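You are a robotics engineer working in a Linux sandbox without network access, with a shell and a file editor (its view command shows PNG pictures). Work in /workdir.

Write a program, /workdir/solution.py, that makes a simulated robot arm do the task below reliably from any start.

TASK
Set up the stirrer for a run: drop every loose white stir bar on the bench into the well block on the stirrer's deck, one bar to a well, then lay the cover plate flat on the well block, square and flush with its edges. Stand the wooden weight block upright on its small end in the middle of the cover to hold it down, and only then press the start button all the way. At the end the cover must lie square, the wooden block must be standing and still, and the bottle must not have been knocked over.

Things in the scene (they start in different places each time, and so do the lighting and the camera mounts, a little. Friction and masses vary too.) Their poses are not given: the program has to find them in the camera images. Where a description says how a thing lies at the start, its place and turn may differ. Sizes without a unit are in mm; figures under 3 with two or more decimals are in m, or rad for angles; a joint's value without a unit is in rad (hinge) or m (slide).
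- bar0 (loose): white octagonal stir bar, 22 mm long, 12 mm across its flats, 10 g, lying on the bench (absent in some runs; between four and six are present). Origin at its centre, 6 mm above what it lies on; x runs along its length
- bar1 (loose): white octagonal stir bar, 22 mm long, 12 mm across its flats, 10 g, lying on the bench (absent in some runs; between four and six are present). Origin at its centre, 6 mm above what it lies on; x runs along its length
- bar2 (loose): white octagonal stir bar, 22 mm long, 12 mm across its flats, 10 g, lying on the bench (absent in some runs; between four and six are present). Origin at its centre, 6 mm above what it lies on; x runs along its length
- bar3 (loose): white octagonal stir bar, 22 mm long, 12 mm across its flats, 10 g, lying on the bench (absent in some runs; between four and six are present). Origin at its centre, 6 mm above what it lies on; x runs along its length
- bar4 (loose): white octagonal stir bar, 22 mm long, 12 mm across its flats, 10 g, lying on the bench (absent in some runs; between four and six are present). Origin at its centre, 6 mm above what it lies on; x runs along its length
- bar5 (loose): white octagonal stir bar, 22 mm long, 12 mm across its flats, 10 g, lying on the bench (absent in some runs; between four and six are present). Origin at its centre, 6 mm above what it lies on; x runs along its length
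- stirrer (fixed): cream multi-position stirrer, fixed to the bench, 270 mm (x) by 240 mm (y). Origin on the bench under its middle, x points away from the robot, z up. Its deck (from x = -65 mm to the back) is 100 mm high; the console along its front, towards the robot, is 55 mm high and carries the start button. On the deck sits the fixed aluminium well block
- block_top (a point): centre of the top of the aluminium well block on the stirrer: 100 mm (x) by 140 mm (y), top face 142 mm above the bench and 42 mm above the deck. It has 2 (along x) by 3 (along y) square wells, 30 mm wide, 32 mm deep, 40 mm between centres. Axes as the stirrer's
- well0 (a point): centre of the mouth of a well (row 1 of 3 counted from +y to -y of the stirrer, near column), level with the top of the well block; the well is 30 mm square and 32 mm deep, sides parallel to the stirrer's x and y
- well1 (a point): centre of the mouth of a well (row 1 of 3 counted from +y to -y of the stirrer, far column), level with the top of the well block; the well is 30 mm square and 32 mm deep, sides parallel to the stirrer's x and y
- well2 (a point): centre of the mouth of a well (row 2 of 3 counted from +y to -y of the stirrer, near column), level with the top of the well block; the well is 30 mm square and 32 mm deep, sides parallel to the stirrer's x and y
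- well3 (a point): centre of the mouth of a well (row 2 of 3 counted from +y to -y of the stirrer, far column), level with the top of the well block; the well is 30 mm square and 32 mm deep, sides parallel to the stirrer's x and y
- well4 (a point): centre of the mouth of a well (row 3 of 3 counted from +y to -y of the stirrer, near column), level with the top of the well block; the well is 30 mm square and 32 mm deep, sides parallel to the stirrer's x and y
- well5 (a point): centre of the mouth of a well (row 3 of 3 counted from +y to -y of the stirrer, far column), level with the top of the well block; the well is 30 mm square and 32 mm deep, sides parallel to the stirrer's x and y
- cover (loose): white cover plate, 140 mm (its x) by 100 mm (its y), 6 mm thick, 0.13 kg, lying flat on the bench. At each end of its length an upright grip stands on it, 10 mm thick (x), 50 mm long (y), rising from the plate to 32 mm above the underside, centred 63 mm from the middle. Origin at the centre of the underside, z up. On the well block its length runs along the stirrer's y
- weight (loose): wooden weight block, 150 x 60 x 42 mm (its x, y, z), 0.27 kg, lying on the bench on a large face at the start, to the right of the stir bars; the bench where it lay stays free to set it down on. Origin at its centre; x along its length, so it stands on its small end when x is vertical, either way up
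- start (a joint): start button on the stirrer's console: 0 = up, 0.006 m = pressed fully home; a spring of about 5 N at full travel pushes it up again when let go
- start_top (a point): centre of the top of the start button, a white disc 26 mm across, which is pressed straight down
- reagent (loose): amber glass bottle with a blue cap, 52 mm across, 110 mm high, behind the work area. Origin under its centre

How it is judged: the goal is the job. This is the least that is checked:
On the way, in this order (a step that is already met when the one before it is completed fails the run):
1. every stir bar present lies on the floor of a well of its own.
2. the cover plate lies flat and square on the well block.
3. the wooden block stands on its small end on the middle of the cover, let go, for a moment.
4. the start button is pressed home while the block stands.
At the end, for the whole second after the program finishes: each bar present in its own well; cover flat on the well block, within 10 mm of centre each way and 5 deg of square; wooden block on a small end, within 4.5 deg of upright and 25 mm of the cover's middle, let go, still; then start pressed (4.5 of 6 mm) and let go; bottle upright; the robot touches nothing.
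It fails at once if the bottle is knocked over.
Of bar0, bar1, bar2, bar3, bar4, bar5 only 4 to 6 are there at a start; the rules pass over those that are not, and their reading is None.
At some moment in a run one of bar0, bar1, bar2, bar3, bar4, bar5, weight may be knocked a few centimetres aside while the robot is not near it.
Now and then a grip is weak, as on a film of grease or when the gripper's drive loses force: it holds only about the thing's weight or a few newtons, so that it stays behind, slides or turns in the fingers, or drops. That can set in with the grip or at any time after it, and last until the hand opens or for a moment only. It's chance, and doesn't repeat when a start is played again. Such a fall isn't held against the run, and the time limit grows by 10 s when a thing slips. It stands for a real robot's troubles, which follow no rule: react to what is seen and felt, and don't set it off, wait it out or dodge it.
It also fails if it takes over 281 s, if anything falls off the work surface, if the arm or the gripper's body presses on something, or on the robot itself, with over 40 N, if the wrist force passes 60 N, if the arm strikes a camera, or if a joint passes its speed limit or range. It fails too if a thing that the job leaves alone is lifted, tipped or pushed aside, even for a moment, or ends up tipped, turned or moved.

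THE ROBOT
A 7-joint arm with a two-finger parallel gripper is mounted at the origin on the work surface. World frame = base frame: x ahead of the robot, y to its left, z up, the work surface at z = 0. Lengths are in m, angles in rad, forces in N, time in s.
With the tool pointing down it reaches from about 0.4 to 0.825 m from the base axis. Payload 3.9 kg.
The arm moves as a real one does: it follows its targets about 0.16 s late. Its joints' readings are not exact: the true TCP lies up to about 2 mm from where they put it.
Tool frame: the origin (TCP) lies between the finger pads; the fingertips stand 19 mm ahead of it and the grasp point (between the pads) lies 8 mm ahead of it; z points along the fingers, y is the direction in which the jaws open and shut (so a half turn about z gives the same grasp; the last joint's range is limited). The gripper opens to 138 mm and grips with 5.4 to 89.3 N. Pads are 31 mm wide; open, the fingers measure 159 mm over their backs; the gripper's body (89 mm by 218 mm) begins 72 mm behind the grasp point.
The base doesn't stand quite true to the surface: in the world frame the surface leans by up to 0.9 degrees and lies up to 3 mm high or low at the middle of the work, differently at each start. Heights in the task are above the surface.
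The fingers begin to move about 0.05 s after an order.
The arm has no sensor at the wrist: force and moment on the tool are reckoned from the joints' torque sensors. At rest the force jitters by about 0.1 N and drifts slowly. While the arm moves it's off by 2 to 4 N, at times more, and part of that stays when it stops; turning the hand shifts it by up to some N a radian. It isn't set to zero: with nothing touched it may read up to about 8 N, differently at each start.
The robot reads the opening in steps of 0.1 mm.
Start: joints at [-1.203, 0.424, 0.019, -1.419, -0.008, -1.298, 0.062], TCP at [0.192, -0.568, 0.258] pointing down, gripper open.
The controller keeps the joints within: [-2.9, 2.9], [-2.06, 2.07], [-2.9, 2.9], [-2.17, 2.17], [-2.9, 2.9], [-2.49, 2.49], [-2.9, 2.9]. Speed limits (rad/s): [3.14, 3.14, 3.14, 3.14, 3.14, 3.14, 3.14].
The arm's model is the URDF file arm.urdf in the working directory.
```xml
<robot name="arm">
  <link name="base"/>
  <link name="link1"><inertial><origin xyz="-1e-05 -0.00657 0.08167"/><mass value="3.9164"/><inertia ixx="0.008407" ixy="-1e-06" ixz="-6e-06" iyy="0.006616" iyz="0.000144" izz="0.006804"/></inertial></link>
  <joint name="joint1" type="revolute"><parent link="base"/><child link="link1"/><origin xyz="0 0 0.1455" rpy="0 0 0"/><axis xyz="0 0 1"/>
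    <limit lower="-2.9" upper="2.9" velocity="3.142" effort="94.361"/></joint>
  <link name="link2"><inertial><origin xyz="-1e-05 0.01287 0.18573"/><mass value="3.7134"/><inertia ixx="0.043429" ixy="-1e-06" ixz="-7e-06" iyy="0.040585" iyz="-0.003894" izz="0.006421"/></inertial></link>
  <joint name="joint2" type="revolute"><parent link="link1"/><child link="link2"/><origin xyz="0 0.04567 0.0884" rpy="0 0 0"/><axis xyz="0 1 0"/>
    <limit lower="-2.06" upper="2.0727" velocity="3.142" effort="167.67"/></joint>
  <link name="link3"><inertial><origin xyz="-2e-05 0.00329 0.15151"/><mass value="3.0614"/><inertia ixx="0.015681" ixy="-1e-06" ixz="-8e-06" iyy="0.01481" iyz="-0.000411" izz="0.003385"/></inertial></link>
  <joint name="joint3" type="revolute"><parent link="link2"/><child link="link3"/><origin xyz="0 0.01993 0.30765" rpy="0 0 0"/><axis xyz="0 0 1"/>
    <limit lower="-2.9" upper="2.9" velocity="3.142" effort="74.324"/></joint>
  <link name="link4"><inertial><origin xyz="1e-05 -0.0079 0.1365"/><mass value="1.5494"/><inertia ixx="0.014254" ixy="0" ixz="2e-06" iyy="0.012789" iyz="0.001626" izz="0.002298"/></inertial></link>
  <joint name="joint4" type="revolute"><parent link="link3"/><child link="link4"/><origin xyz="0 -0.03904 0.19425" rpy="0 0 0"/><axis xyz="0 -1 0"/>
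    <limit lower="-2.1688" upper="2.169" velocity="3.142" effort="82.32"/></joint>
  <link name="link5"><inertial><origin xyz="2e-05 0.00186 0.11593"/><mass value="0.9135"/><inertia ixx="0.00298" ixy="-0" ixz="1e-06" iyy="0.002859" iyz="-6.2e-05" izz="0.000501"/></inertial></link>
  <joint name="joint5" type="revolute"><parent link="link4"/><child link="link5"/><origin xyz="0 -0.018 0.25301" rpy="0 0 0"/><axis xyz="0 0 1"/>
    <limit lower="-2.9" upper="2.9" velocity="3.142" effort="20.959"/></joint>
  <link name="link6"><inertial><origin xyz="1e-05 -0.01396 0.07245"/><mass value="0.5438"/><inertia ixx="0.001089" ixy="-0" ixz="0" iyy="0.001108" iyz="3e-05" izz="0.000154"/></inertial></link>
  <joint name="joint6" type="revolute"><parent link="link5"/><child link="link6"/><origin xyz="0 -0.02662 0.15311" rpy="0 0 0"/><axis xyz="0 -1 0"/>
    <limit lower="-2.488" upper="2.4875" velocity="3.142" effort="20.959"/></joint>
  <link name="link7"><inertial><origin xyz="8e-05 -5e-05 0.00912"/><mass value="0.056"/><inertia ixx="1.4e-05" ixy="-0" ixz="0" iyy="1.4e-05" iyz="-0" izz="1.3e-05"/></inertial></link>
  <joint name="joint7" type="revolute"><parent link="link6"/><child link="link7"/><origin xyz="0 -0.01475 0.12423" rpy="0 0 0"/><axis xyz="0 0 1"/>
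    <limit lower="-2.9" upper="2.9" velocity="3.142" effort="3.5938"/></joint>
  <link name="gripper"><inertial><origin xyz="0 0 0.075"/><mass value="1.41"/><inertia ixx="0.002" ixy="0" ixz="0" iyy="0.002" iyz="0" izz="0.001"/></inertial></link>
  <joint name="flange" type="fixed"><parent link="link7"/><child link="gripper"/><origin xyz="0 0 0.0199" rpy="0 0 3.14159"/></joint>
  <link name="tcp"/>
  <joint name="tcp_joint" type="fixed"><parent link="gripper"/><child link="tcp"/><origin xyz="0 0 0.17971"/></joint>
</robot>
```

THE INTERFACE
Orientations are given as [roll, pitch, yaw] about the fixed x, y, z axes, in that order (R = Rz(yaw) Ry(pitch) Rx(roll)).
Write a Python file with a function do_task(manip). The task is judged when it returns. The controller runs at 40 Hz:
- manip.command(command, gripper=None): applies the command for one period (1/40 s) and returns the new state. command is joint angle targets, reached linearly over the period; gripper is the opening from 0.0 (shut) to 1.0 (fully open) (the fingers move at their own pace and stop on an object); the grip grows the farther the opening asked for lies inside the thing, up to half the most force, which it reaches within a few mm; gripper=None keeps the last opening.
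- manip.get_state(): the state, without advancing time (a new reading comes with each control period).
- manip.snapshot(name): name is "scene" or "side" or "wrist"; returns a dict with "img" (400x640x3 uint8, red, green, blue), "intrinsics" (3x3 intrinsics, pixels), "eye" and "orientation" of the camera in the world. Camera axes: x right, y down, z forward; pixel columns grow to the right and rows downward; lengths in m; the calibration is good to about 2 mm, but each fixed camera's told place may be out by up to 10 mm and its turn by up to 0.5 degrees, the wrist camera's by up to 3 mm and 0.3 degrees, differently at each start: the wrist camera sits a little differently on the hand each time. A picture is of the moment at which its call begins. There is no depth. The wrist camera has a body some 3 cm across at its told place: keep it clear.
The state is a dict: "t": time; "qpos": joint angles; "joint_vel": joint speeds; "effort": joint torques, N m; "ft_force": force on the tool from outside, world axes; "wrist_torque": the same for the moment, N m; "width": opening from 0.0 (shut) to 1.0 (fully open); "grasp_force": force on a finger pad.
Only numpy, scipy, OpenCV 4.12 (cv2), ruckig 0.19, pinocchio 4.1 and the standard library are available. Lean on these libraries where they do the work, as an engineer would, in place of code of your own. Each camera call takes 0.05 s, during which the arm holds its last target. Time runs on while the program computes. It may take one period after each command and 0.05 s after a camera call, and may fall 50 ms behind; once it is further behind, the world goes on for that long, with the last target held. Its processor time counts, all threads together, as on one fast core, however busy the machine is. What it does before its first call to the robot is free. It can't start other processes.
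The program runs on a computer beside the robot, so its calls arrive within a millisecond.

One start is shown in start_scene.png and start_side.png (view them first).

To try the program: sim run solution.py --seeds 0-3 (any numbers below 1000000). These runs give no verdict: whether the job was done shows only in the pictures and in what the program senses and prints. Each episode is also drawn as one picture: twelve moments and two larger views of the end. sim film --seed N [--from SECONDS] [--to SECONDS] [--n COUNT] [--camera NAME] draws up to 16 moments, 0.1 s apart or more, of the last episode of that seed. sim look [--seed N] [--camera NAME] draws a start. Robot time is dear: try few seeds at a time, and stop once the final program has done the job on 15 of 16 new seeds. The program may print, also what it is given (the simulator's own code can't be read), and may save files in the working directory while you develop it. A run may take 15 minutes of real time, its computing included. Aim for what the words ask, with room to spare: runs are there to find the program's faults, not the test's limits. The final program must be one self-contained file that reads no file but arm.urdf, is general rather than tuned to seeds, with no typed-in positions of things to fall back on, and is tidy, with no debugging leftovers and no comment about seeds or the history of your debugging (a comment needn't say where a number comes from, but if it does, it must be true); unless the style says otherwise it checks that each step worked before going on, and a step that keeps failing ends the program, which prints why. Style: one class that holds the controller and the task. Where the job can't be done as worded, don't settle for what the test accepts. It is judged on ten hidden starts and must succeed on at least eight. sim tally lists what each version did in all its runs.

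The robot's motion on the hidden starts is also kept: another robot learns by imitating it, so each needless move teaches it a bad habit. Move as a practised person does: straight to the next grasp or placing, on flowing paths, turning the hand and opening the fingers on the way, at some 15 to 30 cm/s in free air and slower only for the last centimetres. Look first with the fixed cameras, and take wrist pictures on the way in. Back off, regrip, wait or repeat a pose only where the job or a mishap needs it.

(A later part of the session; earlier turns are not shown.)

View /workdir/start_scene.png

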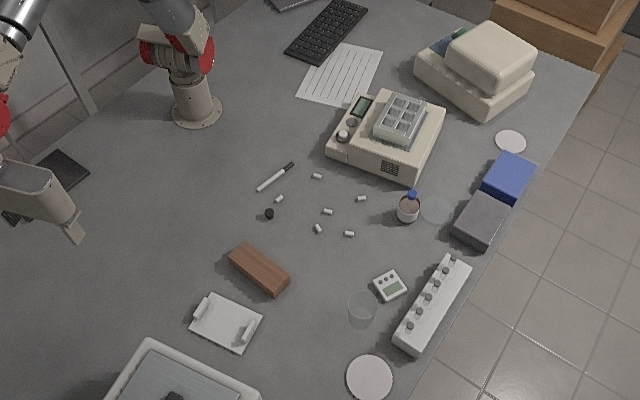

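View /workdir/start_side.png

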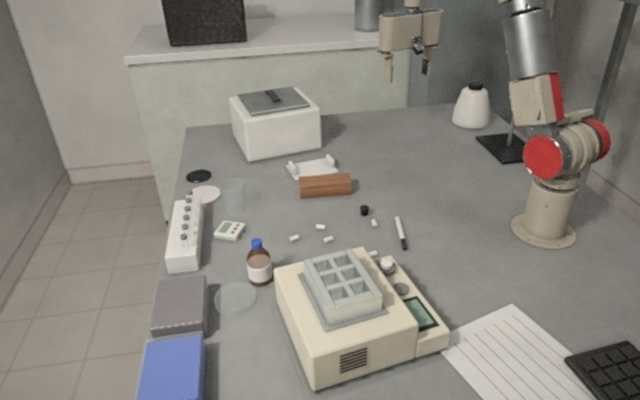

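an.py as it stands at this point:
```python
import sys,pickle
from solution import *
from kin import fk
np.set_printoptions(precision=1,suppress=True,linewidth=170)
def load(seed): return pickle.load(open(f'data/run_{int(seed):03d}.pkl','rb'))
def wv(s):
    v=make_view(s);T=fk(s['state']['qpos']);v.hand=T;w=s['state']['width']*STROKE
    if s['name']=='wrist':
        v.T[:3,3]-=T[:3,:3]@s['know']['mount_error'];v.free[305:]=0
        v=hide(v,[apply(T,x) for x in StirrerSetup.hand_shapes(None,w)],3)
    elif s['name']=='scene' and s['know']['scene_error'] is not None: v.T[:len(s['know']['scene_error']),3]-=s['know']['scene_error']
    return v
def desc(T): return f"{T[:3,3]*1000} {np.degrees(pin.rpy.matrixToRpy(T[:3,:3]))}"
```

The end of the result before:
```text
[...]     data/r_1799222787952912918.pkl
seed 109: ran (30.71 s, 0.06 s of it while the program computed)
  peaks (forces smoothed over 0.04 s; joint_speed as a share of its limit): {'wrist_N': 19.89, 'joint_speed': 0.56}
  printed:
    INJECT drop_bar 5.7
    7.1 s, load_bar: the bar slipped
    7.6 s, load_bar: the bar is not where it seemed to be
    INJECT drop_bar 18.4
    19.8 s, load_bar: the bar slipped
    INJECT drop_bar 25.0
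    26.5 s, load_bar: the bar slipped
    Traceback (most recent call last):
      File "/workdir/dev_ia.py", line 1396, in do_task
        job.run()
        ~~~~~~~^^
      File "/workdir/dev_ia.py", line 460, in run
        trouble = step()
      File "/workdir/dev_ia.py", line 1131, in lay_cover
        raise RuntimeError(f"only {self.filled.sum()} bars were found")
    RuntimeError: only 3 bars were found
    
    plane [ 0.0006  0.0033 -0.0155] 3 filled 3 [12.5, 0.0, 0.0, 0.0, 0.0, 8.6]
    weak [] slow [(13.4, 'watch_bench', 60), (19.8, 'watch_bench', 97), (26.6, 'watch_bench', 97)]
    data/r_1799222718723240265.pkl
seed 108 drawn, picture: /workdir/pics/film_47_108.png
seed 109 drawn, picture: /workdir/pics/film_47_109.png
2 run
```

```bash
cd /workdir && export OPENBLAS_NUM_THREADS=1; python show.py 108 0 54 && cp m.png m1.png && python show.py 109 0 40
```

View /workdir/m1.png

View /workdir/m.png

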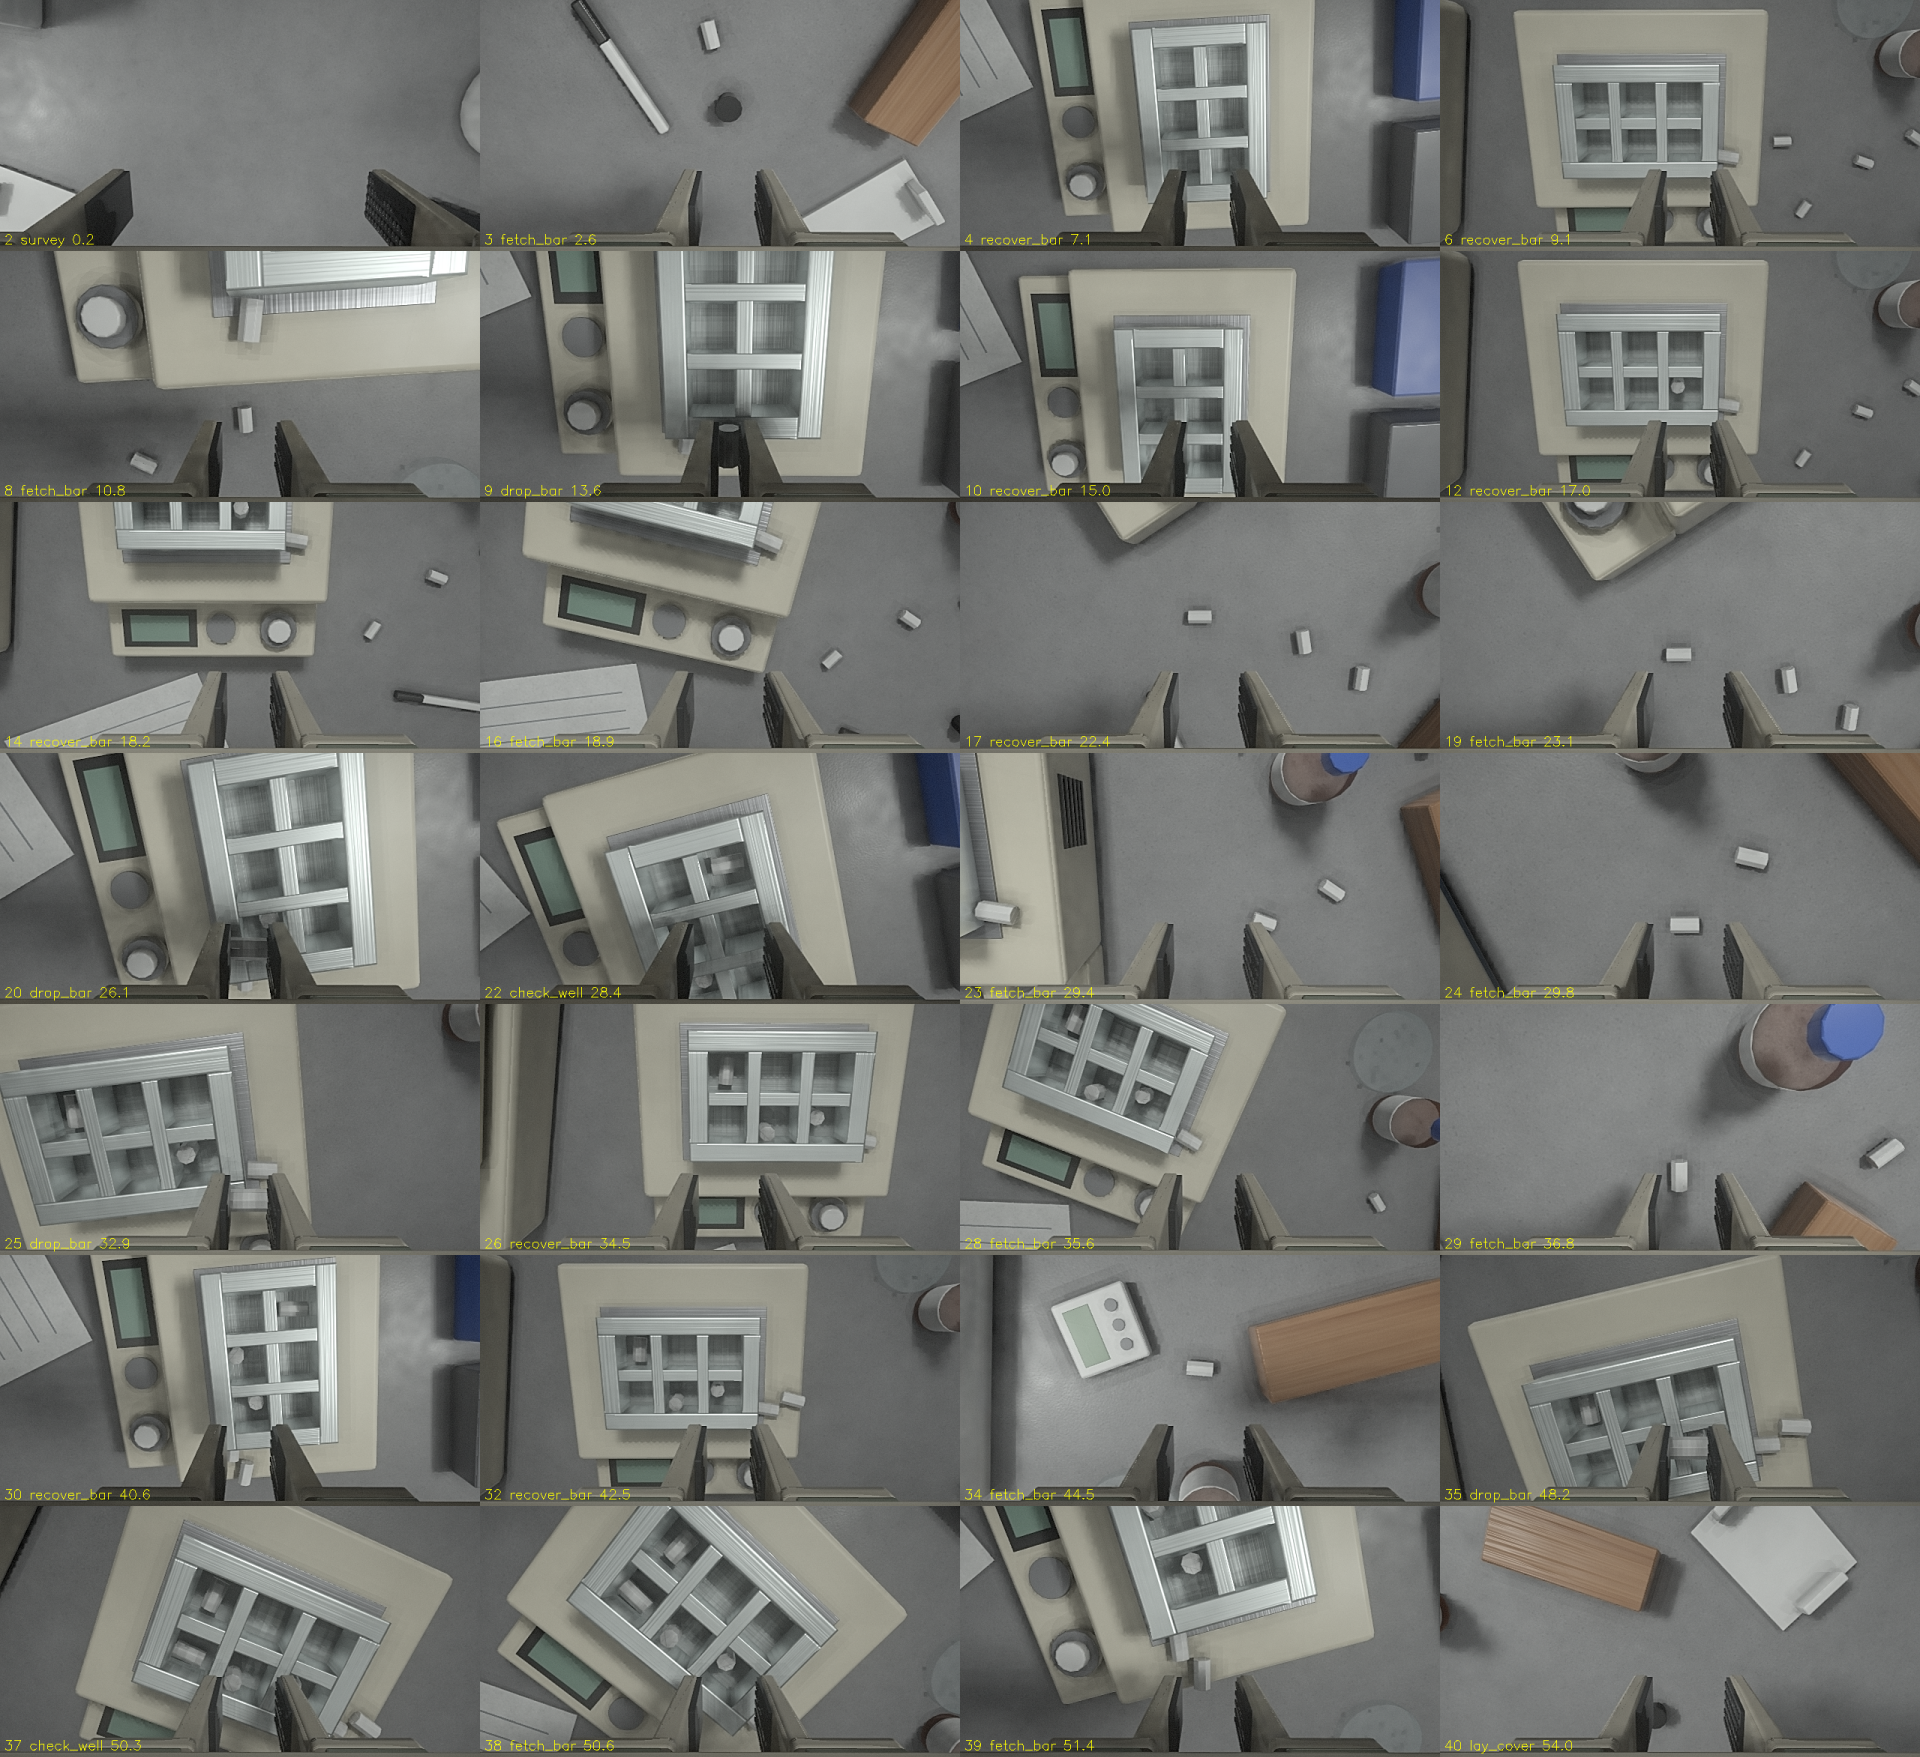

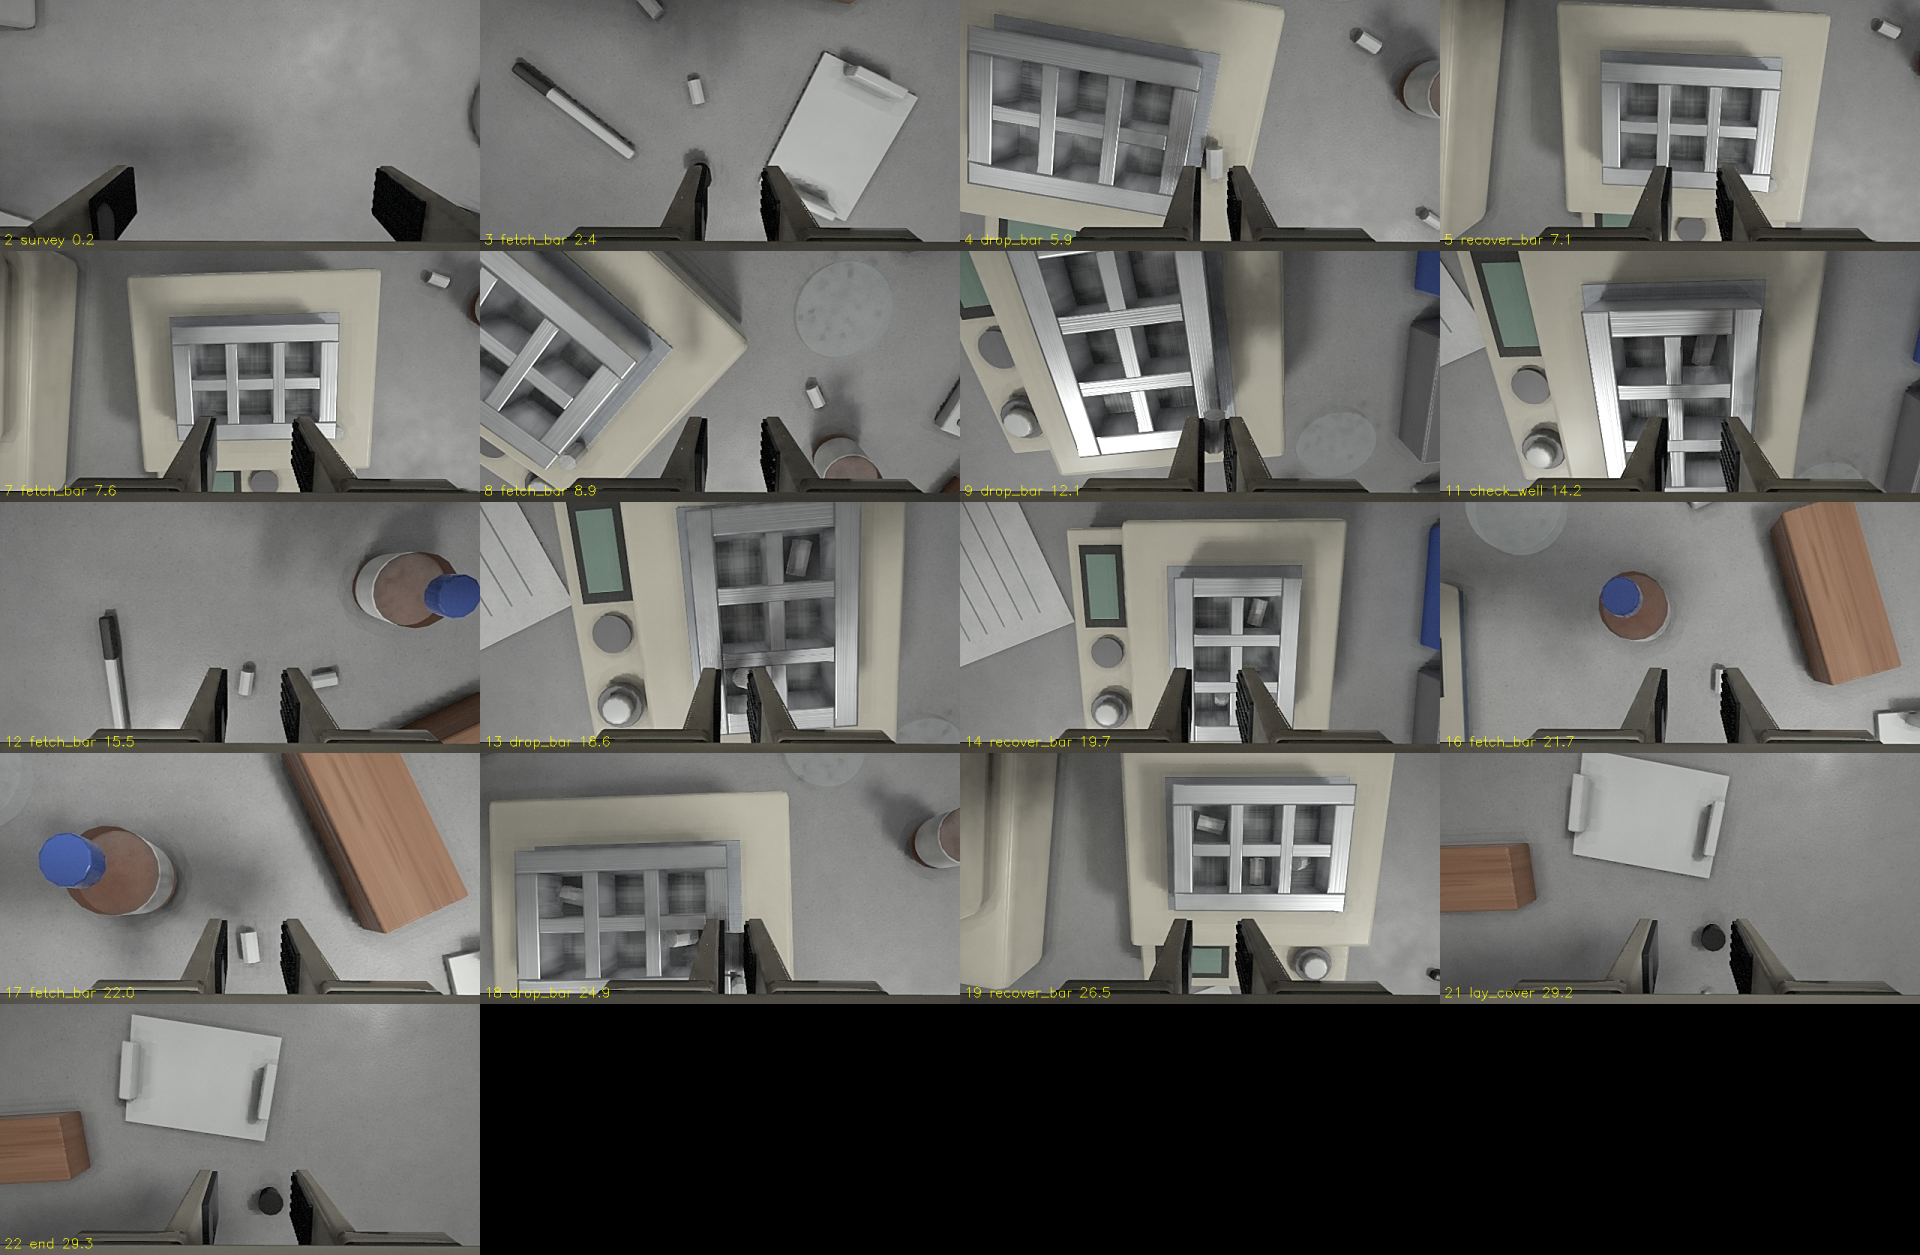

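```bash
cd /workdir && export OPENBLAS_NUM_THREADS=1; cat > b20.py <<'E'
from an import *
ims=[]
for sd,ks in((108,(6,8,12,14,30,32,39)),(109,(4,5,8)),(104,(20,)),(106,(6,)),(5,(4,)),(3,(10,)),(105,(6,))):
    r=load(sd);B=r['shots'][-1]['know']['block']
    for i in ks:
        s=r['shots'][i];v=wv(s);P=(B@frame((-.035,0,0),-np.pi/2),(.26,.29))
        w=cv2.GaussianBlur(v.warm,(0,0),1.5)
        rims = project(v, apply(B, list(itertools.product((-0.042, 0, 0.042), np.linspace(-0.06, 0.06, 13), [0]))));m=np.median(sample(w, rims)[sample(v.free, rims) == 255])
        a=rectify(v,s['img'][:,:,::-1].copy(),P,-.033,.001)[0][::-1];b=rectify(v,w,P,-.033,.001)[0][::-1]
        im=np.hstack([a,cv2.applyColorMap(np.uint8(np.clip((b-m+5)*7,0,255)),cv2.COLORMAP_JET)]);cv2.putText(im,f'{sd} {i} {m:.1f}',(5,15),0,.5,(0,255,255));ims.append(im)
ims+=[ims[0]*0]*(-len(ims)%3)
cv2.imwrite('m.png',np.vstack([np.hstack(ims[i:i+3]) for i in range(0,len(ims),3)]))
E
python b20.py
```

View /workdir/m.png

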